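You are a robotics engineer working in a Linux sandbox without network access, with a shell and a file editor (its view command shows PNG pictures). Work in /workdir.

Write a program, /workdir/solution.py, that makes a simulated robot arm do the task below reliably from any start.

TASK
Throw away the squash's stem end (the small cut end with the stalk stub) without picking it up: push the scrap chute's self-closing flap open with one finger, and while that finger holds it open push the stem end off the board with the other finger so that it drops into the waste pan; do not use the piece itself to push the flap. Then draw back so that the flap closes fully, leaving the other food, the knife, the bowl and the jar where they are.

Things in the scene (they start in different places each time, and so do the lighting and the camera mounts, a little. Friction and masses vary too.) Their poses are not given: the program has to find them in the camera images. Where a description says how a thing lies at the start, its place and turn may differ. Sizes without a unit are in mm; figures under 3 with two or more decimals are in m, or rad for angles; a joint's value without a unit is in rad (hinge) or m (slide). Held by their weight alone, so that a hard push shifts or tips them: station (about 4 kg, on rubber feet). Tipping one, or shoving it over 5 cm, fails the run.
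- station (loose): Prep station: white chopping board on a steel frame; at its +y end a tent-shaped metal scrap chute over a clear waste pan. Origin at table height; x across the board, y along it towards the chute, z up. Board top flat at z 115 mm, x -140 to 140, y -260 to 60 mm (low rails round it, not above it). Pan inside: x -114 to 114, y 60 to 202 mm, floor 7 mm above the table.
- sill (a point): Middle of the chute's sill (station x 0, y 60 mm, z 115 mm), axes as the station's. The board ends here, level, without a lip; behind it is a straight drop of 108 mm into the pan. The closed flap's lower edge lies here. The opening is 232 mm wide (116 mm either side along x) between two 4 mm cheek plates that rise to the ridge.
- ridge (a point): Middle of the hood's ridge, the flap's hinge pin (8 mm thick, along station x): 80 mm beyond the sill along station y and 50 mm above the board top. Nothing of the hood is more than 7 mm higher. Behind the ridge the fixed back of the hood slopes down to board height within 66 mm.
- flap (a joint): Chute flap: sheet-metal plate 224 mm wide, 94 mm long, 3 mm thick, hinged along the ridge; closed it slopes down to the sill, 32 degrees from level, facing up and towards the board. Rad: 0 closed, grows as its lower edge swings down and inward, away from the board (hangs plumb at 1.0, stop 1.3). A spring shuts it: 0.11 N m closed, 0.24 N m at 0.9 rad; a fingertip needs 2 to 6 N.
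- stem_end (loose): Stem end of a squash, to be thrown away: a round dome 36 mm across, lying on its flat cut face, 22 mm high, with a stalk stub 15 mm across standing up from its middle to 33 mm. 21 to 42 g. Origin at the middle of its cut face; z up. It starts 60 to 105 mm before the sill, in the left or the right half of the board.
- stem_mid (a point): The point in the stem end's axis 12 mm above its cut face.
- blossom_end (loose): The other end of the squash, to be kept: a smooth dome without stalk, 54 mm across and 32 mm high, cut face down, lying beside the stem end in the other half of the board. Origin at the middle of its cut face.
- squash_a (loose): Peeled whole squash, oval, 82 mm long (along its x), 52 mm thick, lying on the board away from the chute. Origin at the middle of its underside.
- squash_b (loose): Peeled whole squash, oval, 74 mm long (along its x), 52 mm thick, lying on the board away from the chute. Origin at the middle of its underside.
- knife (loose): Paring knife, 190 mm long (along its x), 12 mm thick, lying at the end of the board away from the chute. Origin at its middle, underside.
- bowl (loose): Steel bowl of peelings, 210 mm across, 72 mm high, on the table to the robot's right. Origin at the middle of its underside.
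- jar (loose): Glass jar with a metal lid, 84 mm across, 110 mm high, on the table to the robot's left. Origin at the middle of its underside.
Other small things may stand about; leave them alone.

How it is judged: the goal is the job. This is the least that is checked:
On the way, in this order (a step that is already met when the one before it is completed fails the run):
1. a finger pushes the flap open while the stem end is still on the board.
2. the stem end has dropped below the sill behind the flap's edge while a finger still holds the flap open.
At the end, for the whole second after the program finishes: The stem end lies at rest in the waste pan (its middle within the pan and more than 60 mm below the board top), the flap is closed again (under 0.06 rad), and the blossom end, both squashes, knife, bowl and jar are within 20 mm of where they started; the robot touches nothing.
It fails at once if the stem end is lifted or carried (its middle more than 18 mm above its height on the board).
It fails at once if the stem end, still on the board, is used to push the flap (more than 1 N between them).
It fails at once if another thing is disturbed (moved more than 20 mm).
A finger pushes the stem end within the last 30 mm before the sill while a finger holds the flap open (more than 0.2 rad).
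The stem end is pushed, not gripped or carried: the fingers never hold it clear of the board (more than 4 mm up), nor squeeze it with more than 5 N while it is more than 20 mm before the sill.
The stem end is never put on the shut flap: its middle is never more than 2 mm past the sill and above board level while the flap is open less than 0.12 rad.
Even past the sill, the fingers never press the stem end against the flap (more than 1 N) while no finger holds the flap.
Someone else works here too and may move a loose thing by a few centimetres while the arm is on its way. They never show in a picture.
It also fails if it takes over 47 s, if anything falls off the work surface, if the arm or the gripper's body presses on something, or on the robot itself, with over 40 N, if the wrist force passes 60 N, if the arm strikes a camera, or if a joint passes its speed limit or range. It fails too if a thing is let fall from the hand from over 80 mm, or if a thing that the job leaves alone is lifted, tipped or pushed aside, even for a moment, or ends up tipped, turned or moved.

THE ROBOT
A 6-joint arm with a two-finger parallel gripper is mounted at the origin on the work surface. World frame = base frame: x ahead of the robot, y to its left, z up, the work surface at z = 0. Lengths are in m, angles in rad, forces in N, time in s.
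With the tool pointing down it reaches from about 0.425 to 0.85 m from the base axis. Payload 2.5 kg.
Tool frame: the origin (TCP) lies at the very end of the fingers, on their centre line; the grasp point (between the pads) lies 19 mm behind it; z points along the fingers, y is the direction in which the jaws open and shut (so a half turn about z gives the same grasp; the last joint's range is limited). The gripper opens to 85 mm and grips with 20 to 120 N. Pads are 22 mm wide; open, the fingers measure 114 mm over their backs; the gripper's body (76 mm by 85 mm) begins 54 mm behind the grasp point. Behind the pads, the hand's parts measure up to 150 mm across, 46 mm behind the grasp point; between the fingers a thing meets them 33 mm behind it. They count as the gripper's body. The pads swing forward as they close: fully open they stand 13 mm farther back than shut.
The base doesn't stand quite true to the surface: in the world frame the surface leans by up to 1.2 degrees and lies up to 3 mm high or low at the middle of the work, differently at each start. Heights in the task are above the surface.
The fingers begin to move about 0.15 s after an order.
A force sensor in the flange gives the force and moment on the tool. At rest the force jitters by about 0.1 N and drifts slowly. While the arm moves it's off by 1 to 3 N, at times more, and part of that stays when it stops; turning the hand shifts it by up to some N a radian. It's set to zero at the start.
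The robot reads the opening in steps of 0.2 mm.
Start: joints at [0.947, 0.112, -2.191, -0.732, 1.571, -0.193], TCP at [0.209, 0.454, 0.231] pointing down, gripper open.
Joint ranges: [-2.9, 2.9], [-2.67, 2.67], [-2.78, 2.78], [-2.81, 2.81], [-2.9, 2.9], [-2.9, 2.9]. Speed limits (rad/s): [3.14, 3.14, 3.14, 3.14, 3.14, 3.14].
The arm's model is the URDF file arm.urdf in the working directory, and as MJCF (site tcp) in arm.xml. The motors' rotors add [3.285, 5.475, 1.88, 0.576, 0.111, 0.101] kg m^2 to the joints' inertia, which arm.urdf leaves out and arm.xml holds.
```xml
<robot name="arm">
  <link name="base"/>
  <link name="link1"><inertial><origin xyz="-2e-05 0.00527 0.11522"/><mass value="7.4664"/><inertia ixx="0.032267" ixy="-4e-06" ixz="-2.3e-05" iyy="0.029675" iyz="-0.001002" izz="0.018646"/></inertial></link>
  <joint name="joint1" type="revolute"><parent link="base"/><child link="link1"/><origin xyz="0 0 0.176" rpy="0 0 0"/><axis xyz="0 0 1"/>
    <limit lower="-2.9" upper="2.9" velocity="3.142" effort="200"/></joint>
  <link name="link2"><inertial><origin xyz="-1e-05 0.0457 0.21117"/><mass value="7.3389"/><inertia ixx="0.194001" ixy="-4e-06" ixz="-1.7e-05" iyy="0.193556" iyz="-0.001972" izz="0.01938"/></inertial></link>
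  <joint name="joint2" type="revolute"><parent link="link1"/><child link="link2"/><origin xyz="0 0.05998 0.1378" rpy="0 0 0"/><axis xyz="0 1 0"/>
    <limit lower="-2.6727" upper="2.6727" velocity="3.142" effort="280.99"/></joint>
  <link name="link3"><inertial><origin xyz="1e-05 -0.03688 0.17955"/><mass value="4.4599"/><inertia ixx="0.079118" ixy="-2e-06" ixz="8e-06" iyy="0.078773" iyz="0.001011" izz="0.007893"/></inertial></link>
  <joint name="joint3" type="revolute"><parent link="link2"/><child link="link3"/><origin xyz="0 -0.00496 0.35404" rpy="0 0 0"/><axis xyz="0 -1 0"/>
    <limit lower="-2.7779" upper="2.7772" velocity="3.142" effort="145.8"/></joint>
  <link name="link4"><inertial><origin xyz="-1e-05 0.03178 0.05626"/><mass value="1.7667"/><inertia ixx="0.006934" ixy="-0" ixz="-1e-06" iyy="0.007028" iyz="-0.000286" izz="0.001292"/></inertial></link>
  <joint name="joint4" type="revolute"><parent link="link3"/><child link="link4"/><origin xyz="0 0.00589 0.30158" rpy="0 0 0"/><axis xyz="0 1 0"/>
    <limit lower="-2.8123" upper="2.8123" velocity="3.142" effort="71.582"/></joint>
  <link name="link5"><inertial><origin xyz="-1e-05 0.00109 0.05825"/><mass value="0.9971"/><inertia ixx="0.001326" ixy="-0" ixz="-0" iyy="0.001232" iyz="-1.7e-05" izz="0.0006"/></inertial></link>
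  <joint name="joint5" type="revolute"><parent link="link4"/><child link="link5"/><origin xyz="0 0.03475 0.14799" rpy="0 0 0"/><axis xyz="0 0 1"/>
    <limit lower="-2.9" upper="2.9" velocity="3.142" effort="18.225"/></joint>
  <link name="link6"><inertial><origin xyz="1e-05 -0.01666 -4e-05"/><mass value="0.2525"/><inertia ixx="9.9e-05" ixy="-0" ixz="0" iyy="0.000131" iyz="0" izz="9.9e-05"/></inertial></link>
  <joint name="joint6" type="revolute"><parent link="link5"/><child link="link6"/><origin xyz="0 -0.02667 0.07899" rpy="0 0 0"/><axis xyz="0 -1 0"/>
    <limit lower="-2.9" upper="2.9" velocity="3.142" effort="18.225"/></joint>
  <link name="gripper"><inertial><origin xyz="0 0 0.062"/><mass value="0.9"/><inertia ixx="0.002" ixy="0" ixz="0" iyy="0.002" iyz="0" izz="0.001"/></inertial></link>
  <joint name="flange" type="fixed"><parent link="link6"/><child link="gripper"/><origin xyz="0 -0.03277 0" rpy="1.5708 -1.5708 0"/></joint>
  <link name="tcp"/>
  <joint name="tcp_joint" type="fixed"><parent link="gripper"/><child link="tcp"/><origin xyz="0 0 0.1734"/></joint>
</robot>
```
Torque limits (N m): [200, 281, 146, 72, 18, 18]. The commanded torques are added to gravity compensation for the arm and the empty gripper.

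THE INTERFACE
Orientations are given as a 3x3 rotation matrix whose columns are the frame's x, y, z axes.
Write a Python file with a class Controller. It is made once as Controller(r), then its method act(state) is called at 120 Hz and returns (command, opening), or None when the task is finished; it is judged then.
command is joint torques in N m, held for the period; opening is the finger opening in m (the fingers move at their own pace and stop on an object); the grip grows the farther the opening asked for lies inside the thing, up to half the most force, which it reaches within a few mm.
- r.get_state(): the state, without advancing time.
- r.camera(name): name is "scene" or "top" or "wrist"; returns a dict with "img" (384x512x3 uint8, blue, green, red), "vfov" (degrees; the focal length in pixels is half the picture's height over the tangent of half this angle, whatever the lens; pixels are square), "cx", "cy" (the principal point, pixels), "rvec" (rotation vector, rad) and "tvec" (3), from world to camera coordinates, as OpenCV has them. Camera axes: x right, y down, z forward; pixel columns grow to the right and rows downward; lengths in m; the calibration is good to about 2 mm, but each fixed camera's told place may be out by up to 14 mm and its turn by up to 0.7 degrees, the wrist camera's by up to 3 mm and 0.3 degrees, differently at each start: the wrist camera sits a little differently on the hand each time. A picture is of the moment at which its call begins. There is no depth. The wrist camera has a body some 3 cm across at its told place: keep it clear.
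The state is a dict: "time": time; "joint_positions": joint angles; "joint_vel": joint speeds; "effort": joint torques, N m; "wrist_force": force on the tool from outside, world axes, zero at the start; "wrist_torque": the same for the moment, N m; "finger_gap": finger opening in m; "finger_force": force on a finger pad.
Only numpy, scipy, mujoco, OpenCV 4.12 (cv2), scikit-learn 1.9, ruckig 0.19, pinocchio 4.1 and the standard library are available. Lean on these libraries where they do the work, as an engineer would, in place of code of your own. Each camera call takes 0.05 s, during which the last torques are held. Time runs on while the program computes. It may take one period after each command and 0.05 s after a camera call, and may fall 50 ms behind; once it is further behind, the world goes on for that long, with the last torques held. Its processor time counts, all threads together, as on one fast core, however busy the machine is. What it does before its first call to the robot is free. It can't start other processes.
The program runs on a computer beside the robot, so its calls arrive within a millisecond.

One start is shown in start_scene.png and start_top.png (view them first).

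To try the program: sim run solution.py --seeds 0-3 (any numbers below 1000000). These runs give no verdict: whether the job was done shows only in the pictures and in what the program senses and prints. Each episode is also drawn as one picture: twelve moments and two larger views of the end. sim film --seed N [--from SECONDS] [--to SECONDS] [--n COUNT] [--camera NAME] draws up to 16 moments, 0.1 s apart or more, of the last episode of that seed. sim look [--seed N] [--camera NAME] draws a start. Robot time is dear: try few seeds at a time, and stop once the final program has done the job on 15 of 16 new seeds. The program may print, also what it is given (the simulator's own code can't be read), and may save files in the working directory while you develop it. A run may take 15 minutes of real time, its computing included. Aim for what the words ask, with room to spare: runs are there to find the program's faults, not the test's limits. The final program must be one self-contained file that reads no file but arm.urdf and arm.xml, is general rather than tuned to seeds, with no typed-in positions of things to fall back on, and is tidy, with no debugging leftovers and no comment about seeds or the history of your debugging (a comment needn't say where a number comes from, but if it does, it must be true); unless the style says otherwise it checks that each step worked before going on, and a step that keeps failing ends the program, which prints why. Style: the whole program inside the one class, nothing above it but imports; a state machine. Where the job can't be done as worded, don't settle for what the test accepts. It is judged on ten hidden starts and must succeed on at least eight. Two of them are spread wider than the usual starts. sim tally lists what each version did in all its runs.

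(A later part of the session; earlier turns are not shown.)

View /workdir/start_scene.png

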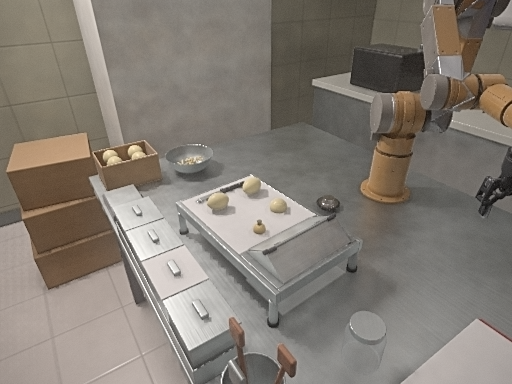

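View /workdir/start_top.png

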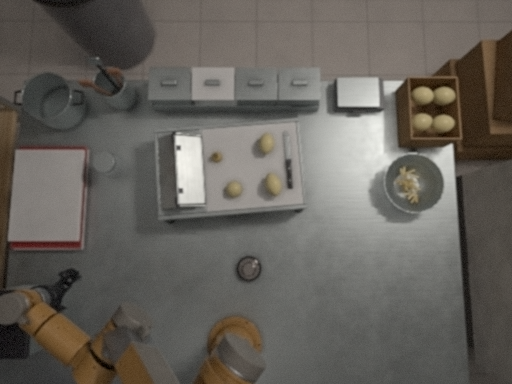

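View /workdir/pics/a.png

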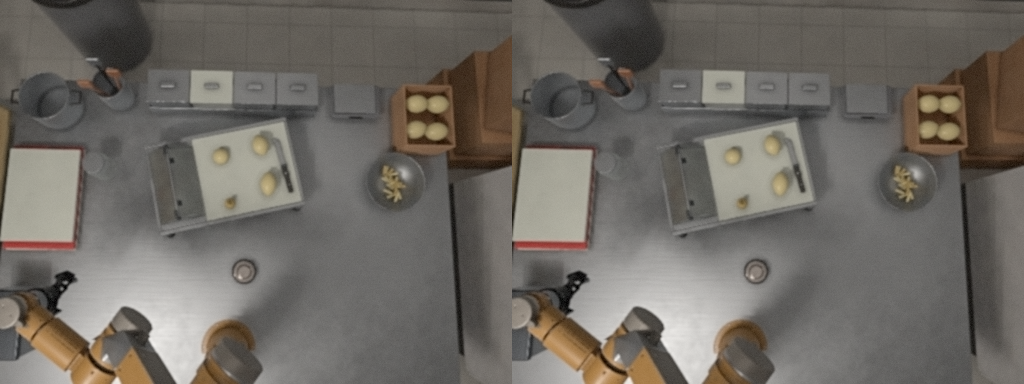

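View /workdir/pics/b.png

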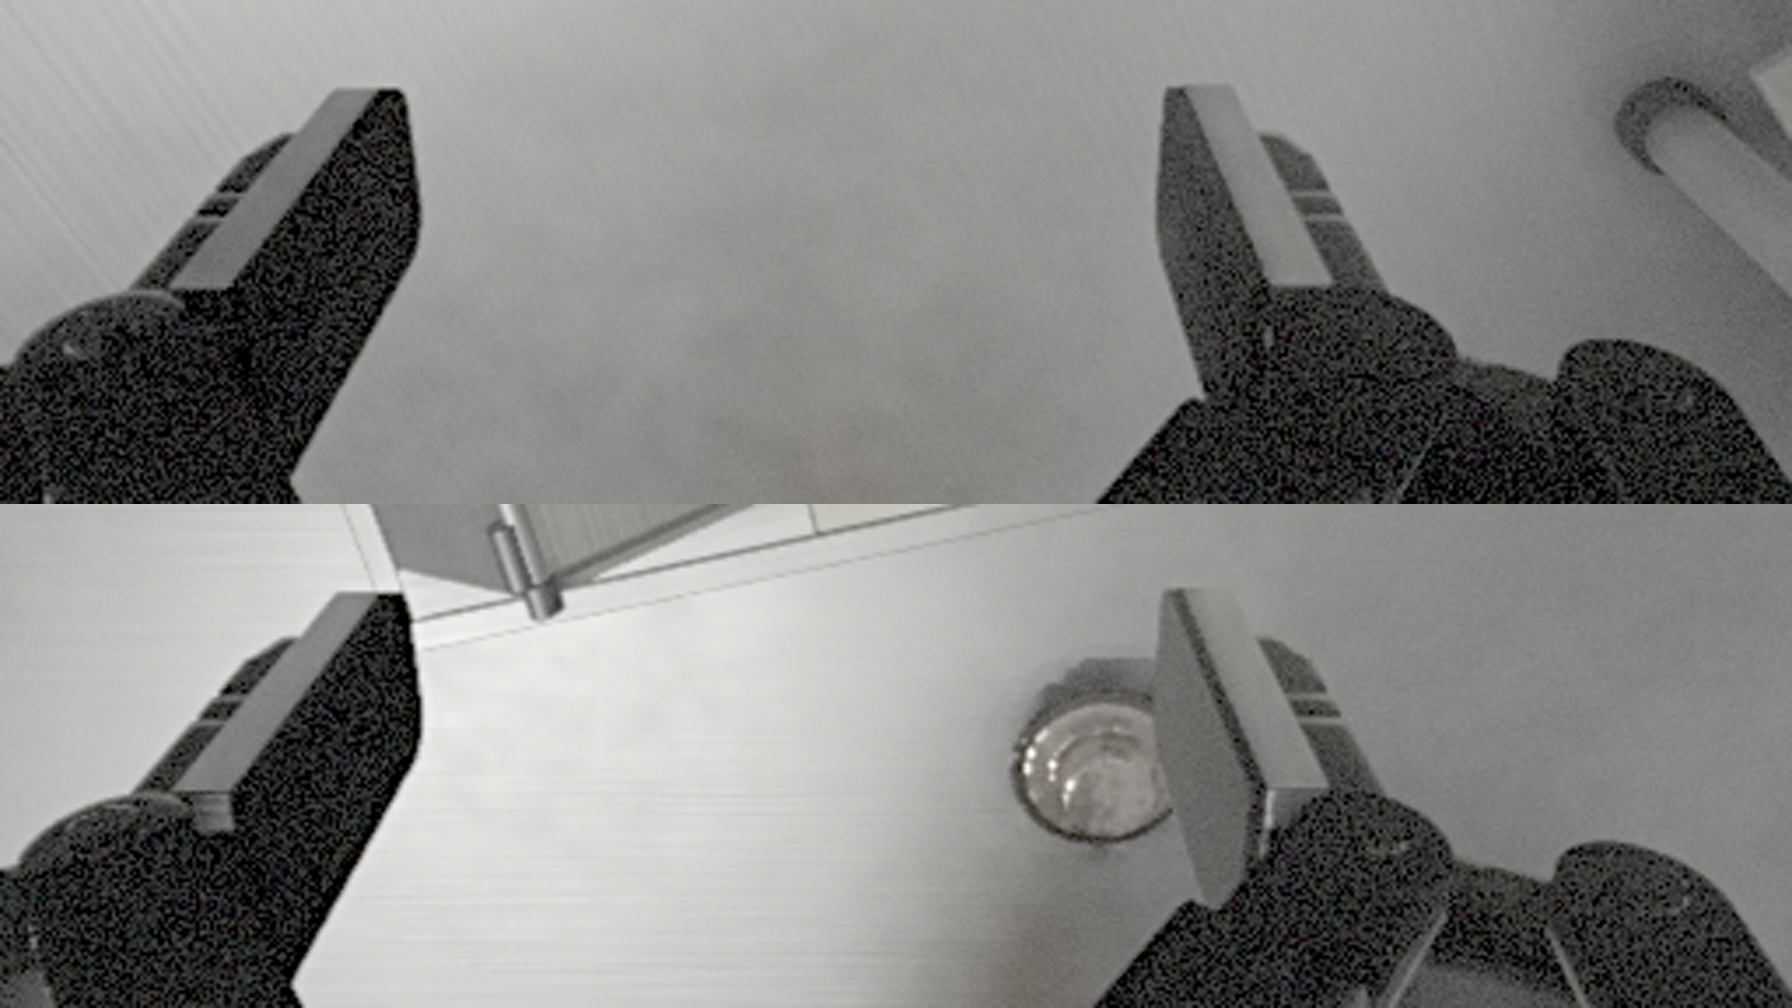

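```bash
cd /workdir; cat > dev/t2.py <<'E'
import sys; sys.path.insert(0,'dev')
from t1 import *
r=R(); r.c=p[0]; out=[]
for s in (15,17,8,27,12,13):
    c=Controller(r); v=pic(c,r,dict(p[0],img=cv2.imread(f'dev/top/{s}.png')))
    px=c.project_world(v,c.grid((.1,-.8),(1,.8),.135,.004)); y=c.sample(v.yellow-np.median(v.yellow),px)
    g=cv2.morphologyEx(y,cv2.MORPH_OPEN,c.disc(11))
    f=lambda a:cv2.applyColorMap(np.clip(a*400,0,255).astype('u1'),cv2.COLORMAP_JET)
    out.append(np.vstack([c.sample(v.img,px),f(y),f(y-g)]))
cv2.imwrite('pics/a.png',np.hstack(out))
E
python dev/t2.py
```

View /workdir/pics/a.png

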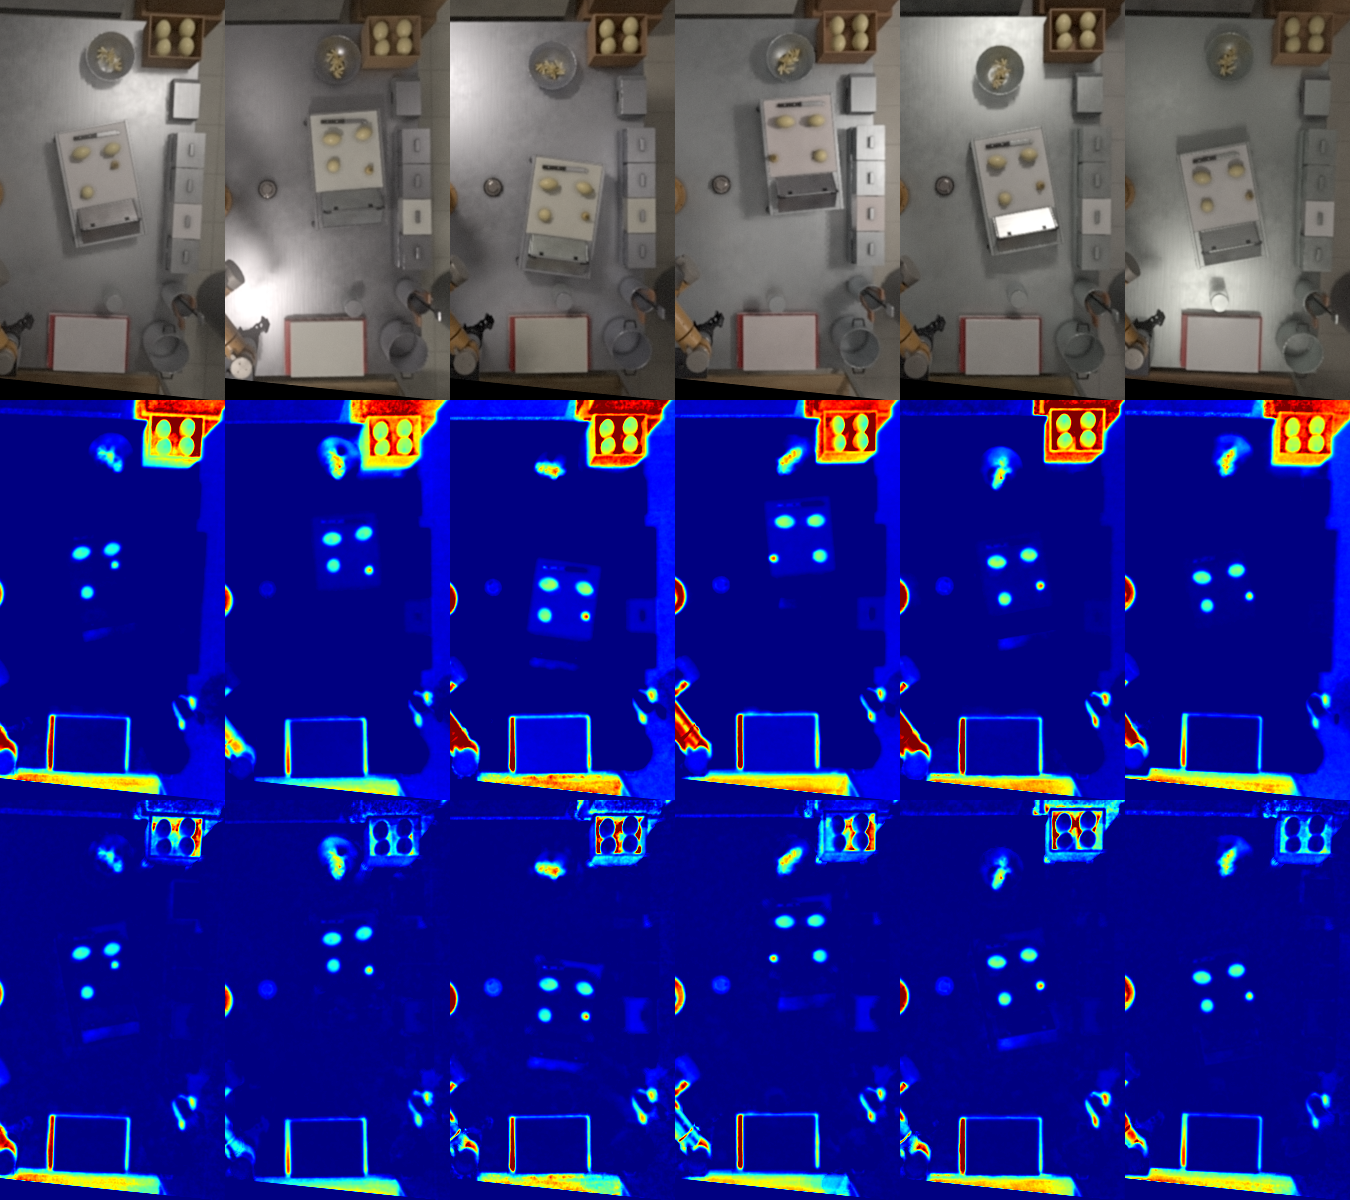

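```bash
cd /workdir; python - <<'E'
s=open('solution.py').read()
def rep(a,b):
    global s
    assert s.count(a)==1,a
    s=s.replace(a,b)
rep('''        guess = self.guess_from_food(view)
        if guess is None:
            return self.retry("no board with food on it in the top picture", "FIND")
        self.place_board(*guess)
        yield from self.match_board(view, 0.10, np.radians(np.arange(-30, 31, 2)))
''','''        matches = []
        for middle, yaw in itertools.islice(self.guesses_from_food(view), 12):
            yaws = yaw + np.radians(np.arange(-16, 17, 2))
            matches.append((yield from self.match_board(view, middle, 0.048, yaws)))
        if not matches:
            return self.retry("no board with food on it in the top picture", "FIND")
        self.place_board(max(matches, key=lambda match: match.score))
''')
rep('''                yield from self.match_board(view, 0.06, np.radians(np.arange(-8, 8.5, 1)))
''','''                middle = (self.sill_pos - self.sill_rot[:, 1] * self.BOARD_LENGTH / 2)[:2]
                yaws = np.arctan2(*self.sill_rot[1::-1, 0]) + np.radians(np.arange(-10, 11))
                self.place_board((yield from self.match_board(view, middle, 0.06, yaws)))
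''')
rep('''    def place_board(self, middle, yaw):
        self.sill_rot = Rotation.from_euler("z", yaw).as_matrix()
        self.sill_pos = np.r_[middle + self.direction(yaw) * self.BOARD_LENGTH / 2,
''','''    def place_board(self, match):
        self.sill_rot = Rotation.from_euler("z", match.yaw).as_matrix()
        self.sill_pos = np.r_[match.middle + self.direction(match.yaw) * self.BOARD_LENGTH / 2,
''')
rep('''guess_from_food(self, view):
        """The board's rough middle and yaw, from the two squashes and the blossom end."""''','''guesses_from_food(self, view):
        """Yields a board's middle and yaw for each trio that could be two squashes and an end."""''')
rep("(yellow - ground > 0.22)","(yellow - ground > 0.12)")
rep("cv2.MORPH_OPEN, self.disc(4))","cv2.MORPH_OPEN, self.disc(3))")
rep('''                return (a + b) / 2 + ahead / 3, np.arctan2(-ahead[0], ahead[1])
        return None
''','''                yield (a + b) / 2 + 0.4 * ahead, np.arctan2(-ahead[0], ahead[1])
''')
rep('''view, reach, turns):
        """Searches near the present estimate for''','''view, middle, reach, yaws):
        """Searches within reach of a middle for''')
rep('''        middle = self.sill_pos - self.sill_rot[:, 1] * self.BOARD_LENGTH / 2
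        yaw = np.arctan2(self.sill_rot[1, 0], self.sill_rot[0, 0])
''','''        middle = np.r_[middle, self.BOARD_HEIGHT]
''')
rep("for turn in turns:","for yaw in yaws:")
rep('"z", yaw + turn)','"z", yaw)')
rep('''            found.append((peak, middle[:2] + shift, yaw + turn))
            yield
        self.place_board(*max(found, key=lambda match: match[0])[1:])
''','''            found.append(SimpleNamespace(score=peak, middle=middle[:2] + shift, yaw=yaw))
            yield
        return max(found, key=lambda match: match.score)
''')
open('solution.py','w').write(s)
s=open('dev/t1.py').read()
rep("g=c.guess_from_food(v); c.place_board(*g); p0=c.sill_pos; run(c.match_board(v,.1,np.radians(np.arange(-30,31,2))))","M=[run(c.match_board(v,m,.048,y+np.radians(np.arange(-16,17,2)))) for m,y in c.guesses_from_food(v)]; c.place_board(max(M,key=lambda m:m.score))")
rep("c.sill_pos-p0,np.degrees([g[1],np.arctan2(c.sill_rot[1,0],c.sill_rot[0,0])]),time.time()-t","[(round(m.score,3),round(np.degrees(m.yaw))) for m in M]")
rep("run(c.match_board(v,.06,np.radians(np.arange(-8,8.5))))","c.place_board(run(c.match_board(v,(c.sill_pos-c.sill_rot[:,1]*.16)[:2],.06,np.arctan2(*c.sill_rot[1::-1,0])+np.radians(np.arange(-8,8.5)))))")
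open('dev/t1.py','w').write(s)
E
python dev/t1.py
```

```text
0 [0.5973 0.1094 0.115 ] [(0.197, -14), (0.197, -14), (0.047, 31), (0.099, 77)]
1 [0.5529 0.1214 0.115 ] [(0.198, 12), (0.198, 12), (0.061, 76), (0.116, 101)]
2 [0.5585 0.1265 0.115 ] [(0.195, 12), (0.193, 12), (0.131, -80), (0.05, -18), (0.071, 88)]
3 [0.4991 0.0774 0.115 ] [(0.198, 2), (0.197, 2), (0.047, 32), (0.116, 95), (0.047, 84)]
4 [0.589  0.1054 0.115 ] [(0.168, -11), (0.179, -9), (0.059, 18), (0.116, 81)]
5 [0.5471 0.1602 0.115 ] [(0.198, -9), (0.198, -9), (0.049, 19), (0.1, 82), (0.078, 148), (0.077, 146), (0.057, 89), (0.068, 14)]
6 [ 0.5292 -0.003   0.115 ] [(0.199, -3), (0.199, -3), (0.126, -92), (0.048, -39)]
7 [0.5215 0.1667 0.115 ] [(0.186, -8), (0.186, -8), (0.053, 36), (0.094, 81), (0.062, 86)]
8 [0.5396 0.152  0.115 ] [(0.149, 8), (0.143, 8), (0.096, -82), (0.045, -18), (0.058, 84)]
9 [0.4466 0.0869 0.115 ] [(0.194, -10), (0.194, -10), (0.04, 82), (0.107, -104), (0.05, -42)]
10 [ 0.5258 -0.065   0.115 ] [(0.198, -8), (0.199, -8), (0.047, 41), (0.12, 83)]
11 [ 0.6165 -0.0384  0.115 ] [(0.179, -13), (0.189, -13), (0.087, -103), (0.043, -71), (0.057, 86)]
12 [0.5893 0.036  0.115 ] [(0.138, -11), (0.14, -11), (0.088, -100), (0.041, -77), (0.053, 88)]
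13 [0.5109 0.1004 0.115 ] [(0.175, -9), (0.174, -9), (0.106, -100), (0.038, -44)]
14 [0.4836 0.0898 0.115 ] [(0.142, 10), (0.147, 10), (0.1, -80), (0.059, -24)]
15 [0.516  0.0123 0.115 ] [(0.121, -11), (0.119, -11), (0.1, -103), (0.044, -48)]
16 [ 0.5862 -0.0119  0.115 ] [(0.159, -1), (0.158, -1), (0.042, 26), (0.137, 87)]
17 [ 0.6045 -0.044   0.115 ] [(0.048, 85), (0.053, 85), (0.055, 143), (0.199, -4), (0.198, -4), (0.131, -93), (0.051, -63), (0.047, 84)]
18 [0.5129 0.0519 0.115 ] [(0.194, -10), (0.193, -10), (0.105, -100), (0.044, -44), (0.082, -129)]
19 [0.5394 0.1831 0.115 ] [(0.156, -12), (0.154, -12), (0.084, -101), (0.052, -53)]
20 [ 0.4741 -0.0186  0.115 ] [(0.153, 1), (0.153, 1), (0.035, -36), (0.086, -90), (0.058, 56)]
21 [ 0.5398 -0.0024  0.115 ] [(0.19, -12), (0.19, -12), (0.114, -102), (0.056, -49), (0.044, 55)]
22 [ 0.5488 -0.0916  0.115 ] [(0.068, -92), (0.196, 6), (0.196, 6), (0.155, -86), (0.062, -25), (0.058, 86)]
23 [0.5011 0.0463 0.115 ] [(0.159, -11), (0.16, -11), (0.038, 21), (0.106, 78), (0.063, 89)]
24 [ 0.4682 -0.0268  0.115 ] [(0.197, 0), (0.197, 0), (0.046, 34), (0.112, 90)]
25 [0.6116 0.0066 0.115 ] [(0.111, -2), (0.111, -2), (0.039, 56), (0.106, 90), (0.059, -116)]
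26 [ 0.5518 -0.0484  0.115 ] [(0.2, 7), (0.2, 7), (0.117, -83), (0.054, -47)]
27 [ 0.6046 -0.0994  0.115 ] [(0.083, -96), (0.174, -4), (0.174, -4), (0.047, 52), (0.052, 70), (0.142, 89)]
28 [0.4885 0.1355 0.115 ] [(0.147, -12), (0.147, -12), (0.038, 34), (0.087, 80), (0.055, 58)]
29 [ 0.5261 -0.0785  0.115 ] [(0.197, -11), (0.198, -11), (0.101, -101), (0.061, -77)]
1 [0.5529 0.1214 0.115 ] [(0.198, 12), (0.198, 12), (0.061, 76), (0.116, 101)]
79 0.00011991864614122603 [0.5622 0.1073 0.1151] [0.0063 0.0032 0.224 ] [ 0.     -0.      0.      0.0004  0.0006  0.0002 -0.0005] 0.016916990280151367
98 4.505722706618087e-05 [0.5617 0.1077 0.1141] [0.002  0.0051 0.2249] [-0.      0.0001 -0.0004  0.0005  0.0001  0.     -0.0163] 0.012834787368774414
63 0.00013062367193727997 [0.56   0.1069 0.1136] [0.0008 0.0139 0.2247] [ 0.      0.0002 -0.0006 -0.0033  0.0022  0.0007 -0.0101] 0.015785932540893555
65 5.7949984691352265e-05 [0.5601 0.1069 0.1137] [0.0008 0.0125 0.2247] [ 0.      0.0002 -0.0005 -0.0031  0.0021  0.0007 -0.0118] 0.012181997299194336
89 0.00017213922236326422 [0.5621 0.1045 0.1135] [-0.0022  0.0146  0.2264] [ 0.0023 -0.001  -0.001  -0.0016  0.0028  0.0002 -0.0126] 0.02992725372314453
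92 0.00018537839440211577 [0.5621 0.1045 0.1135] [-0.0023  0.0143  0.2265] [ 0.0023 -0.001  -0.001  -0.0016  0.0028  0.0002 -0.013 ] 0.012890100479125977
56 0.00023291421119403521 [0.5622 0.1044 0.1138] [0.0001 0.0132 0.2221] [ 0.0032 -0.0013 -0.0009 -0.0025  0.0001  0.0036 -0.0139] 0.021700382232666016
59 0.00019536943536384782 [0.5622 0.1044 0.1138] [-0.0004  0.0131  0.2222] [ 0.0031 -0.0013 -0.0009 -0.0026  0.0002  0.0036 -0.0144] 0.017028331756591797
[ 0.0655 -0.2319] 8 0.04336214065551758
[ 0.0549 -0.2343] 8 0.0198819637298584
[-0.0994 -0.0848] 10 0.019949913024902344
[-0.099  -0.0845] 8 0.020206689834594727
```

View /workdir/pics/a.png

```bash
cd /workdir; cat >> dev/t1.py <<'E'
    f=lambda a:cv2.applyColorMap(np.clip(a*250,0,255).astype('u1'),cv2.COLORMAP_JET)
    cv2.imwrite('pics/b.png',np.hstack([np.vstack([draw(c,v),f(v.yellow),v.img*c.food_mask(v)[...,None]]) for v in c.views]))
E
python dev/t1.py >/dev/null
```

View /workdir/pics/b.png

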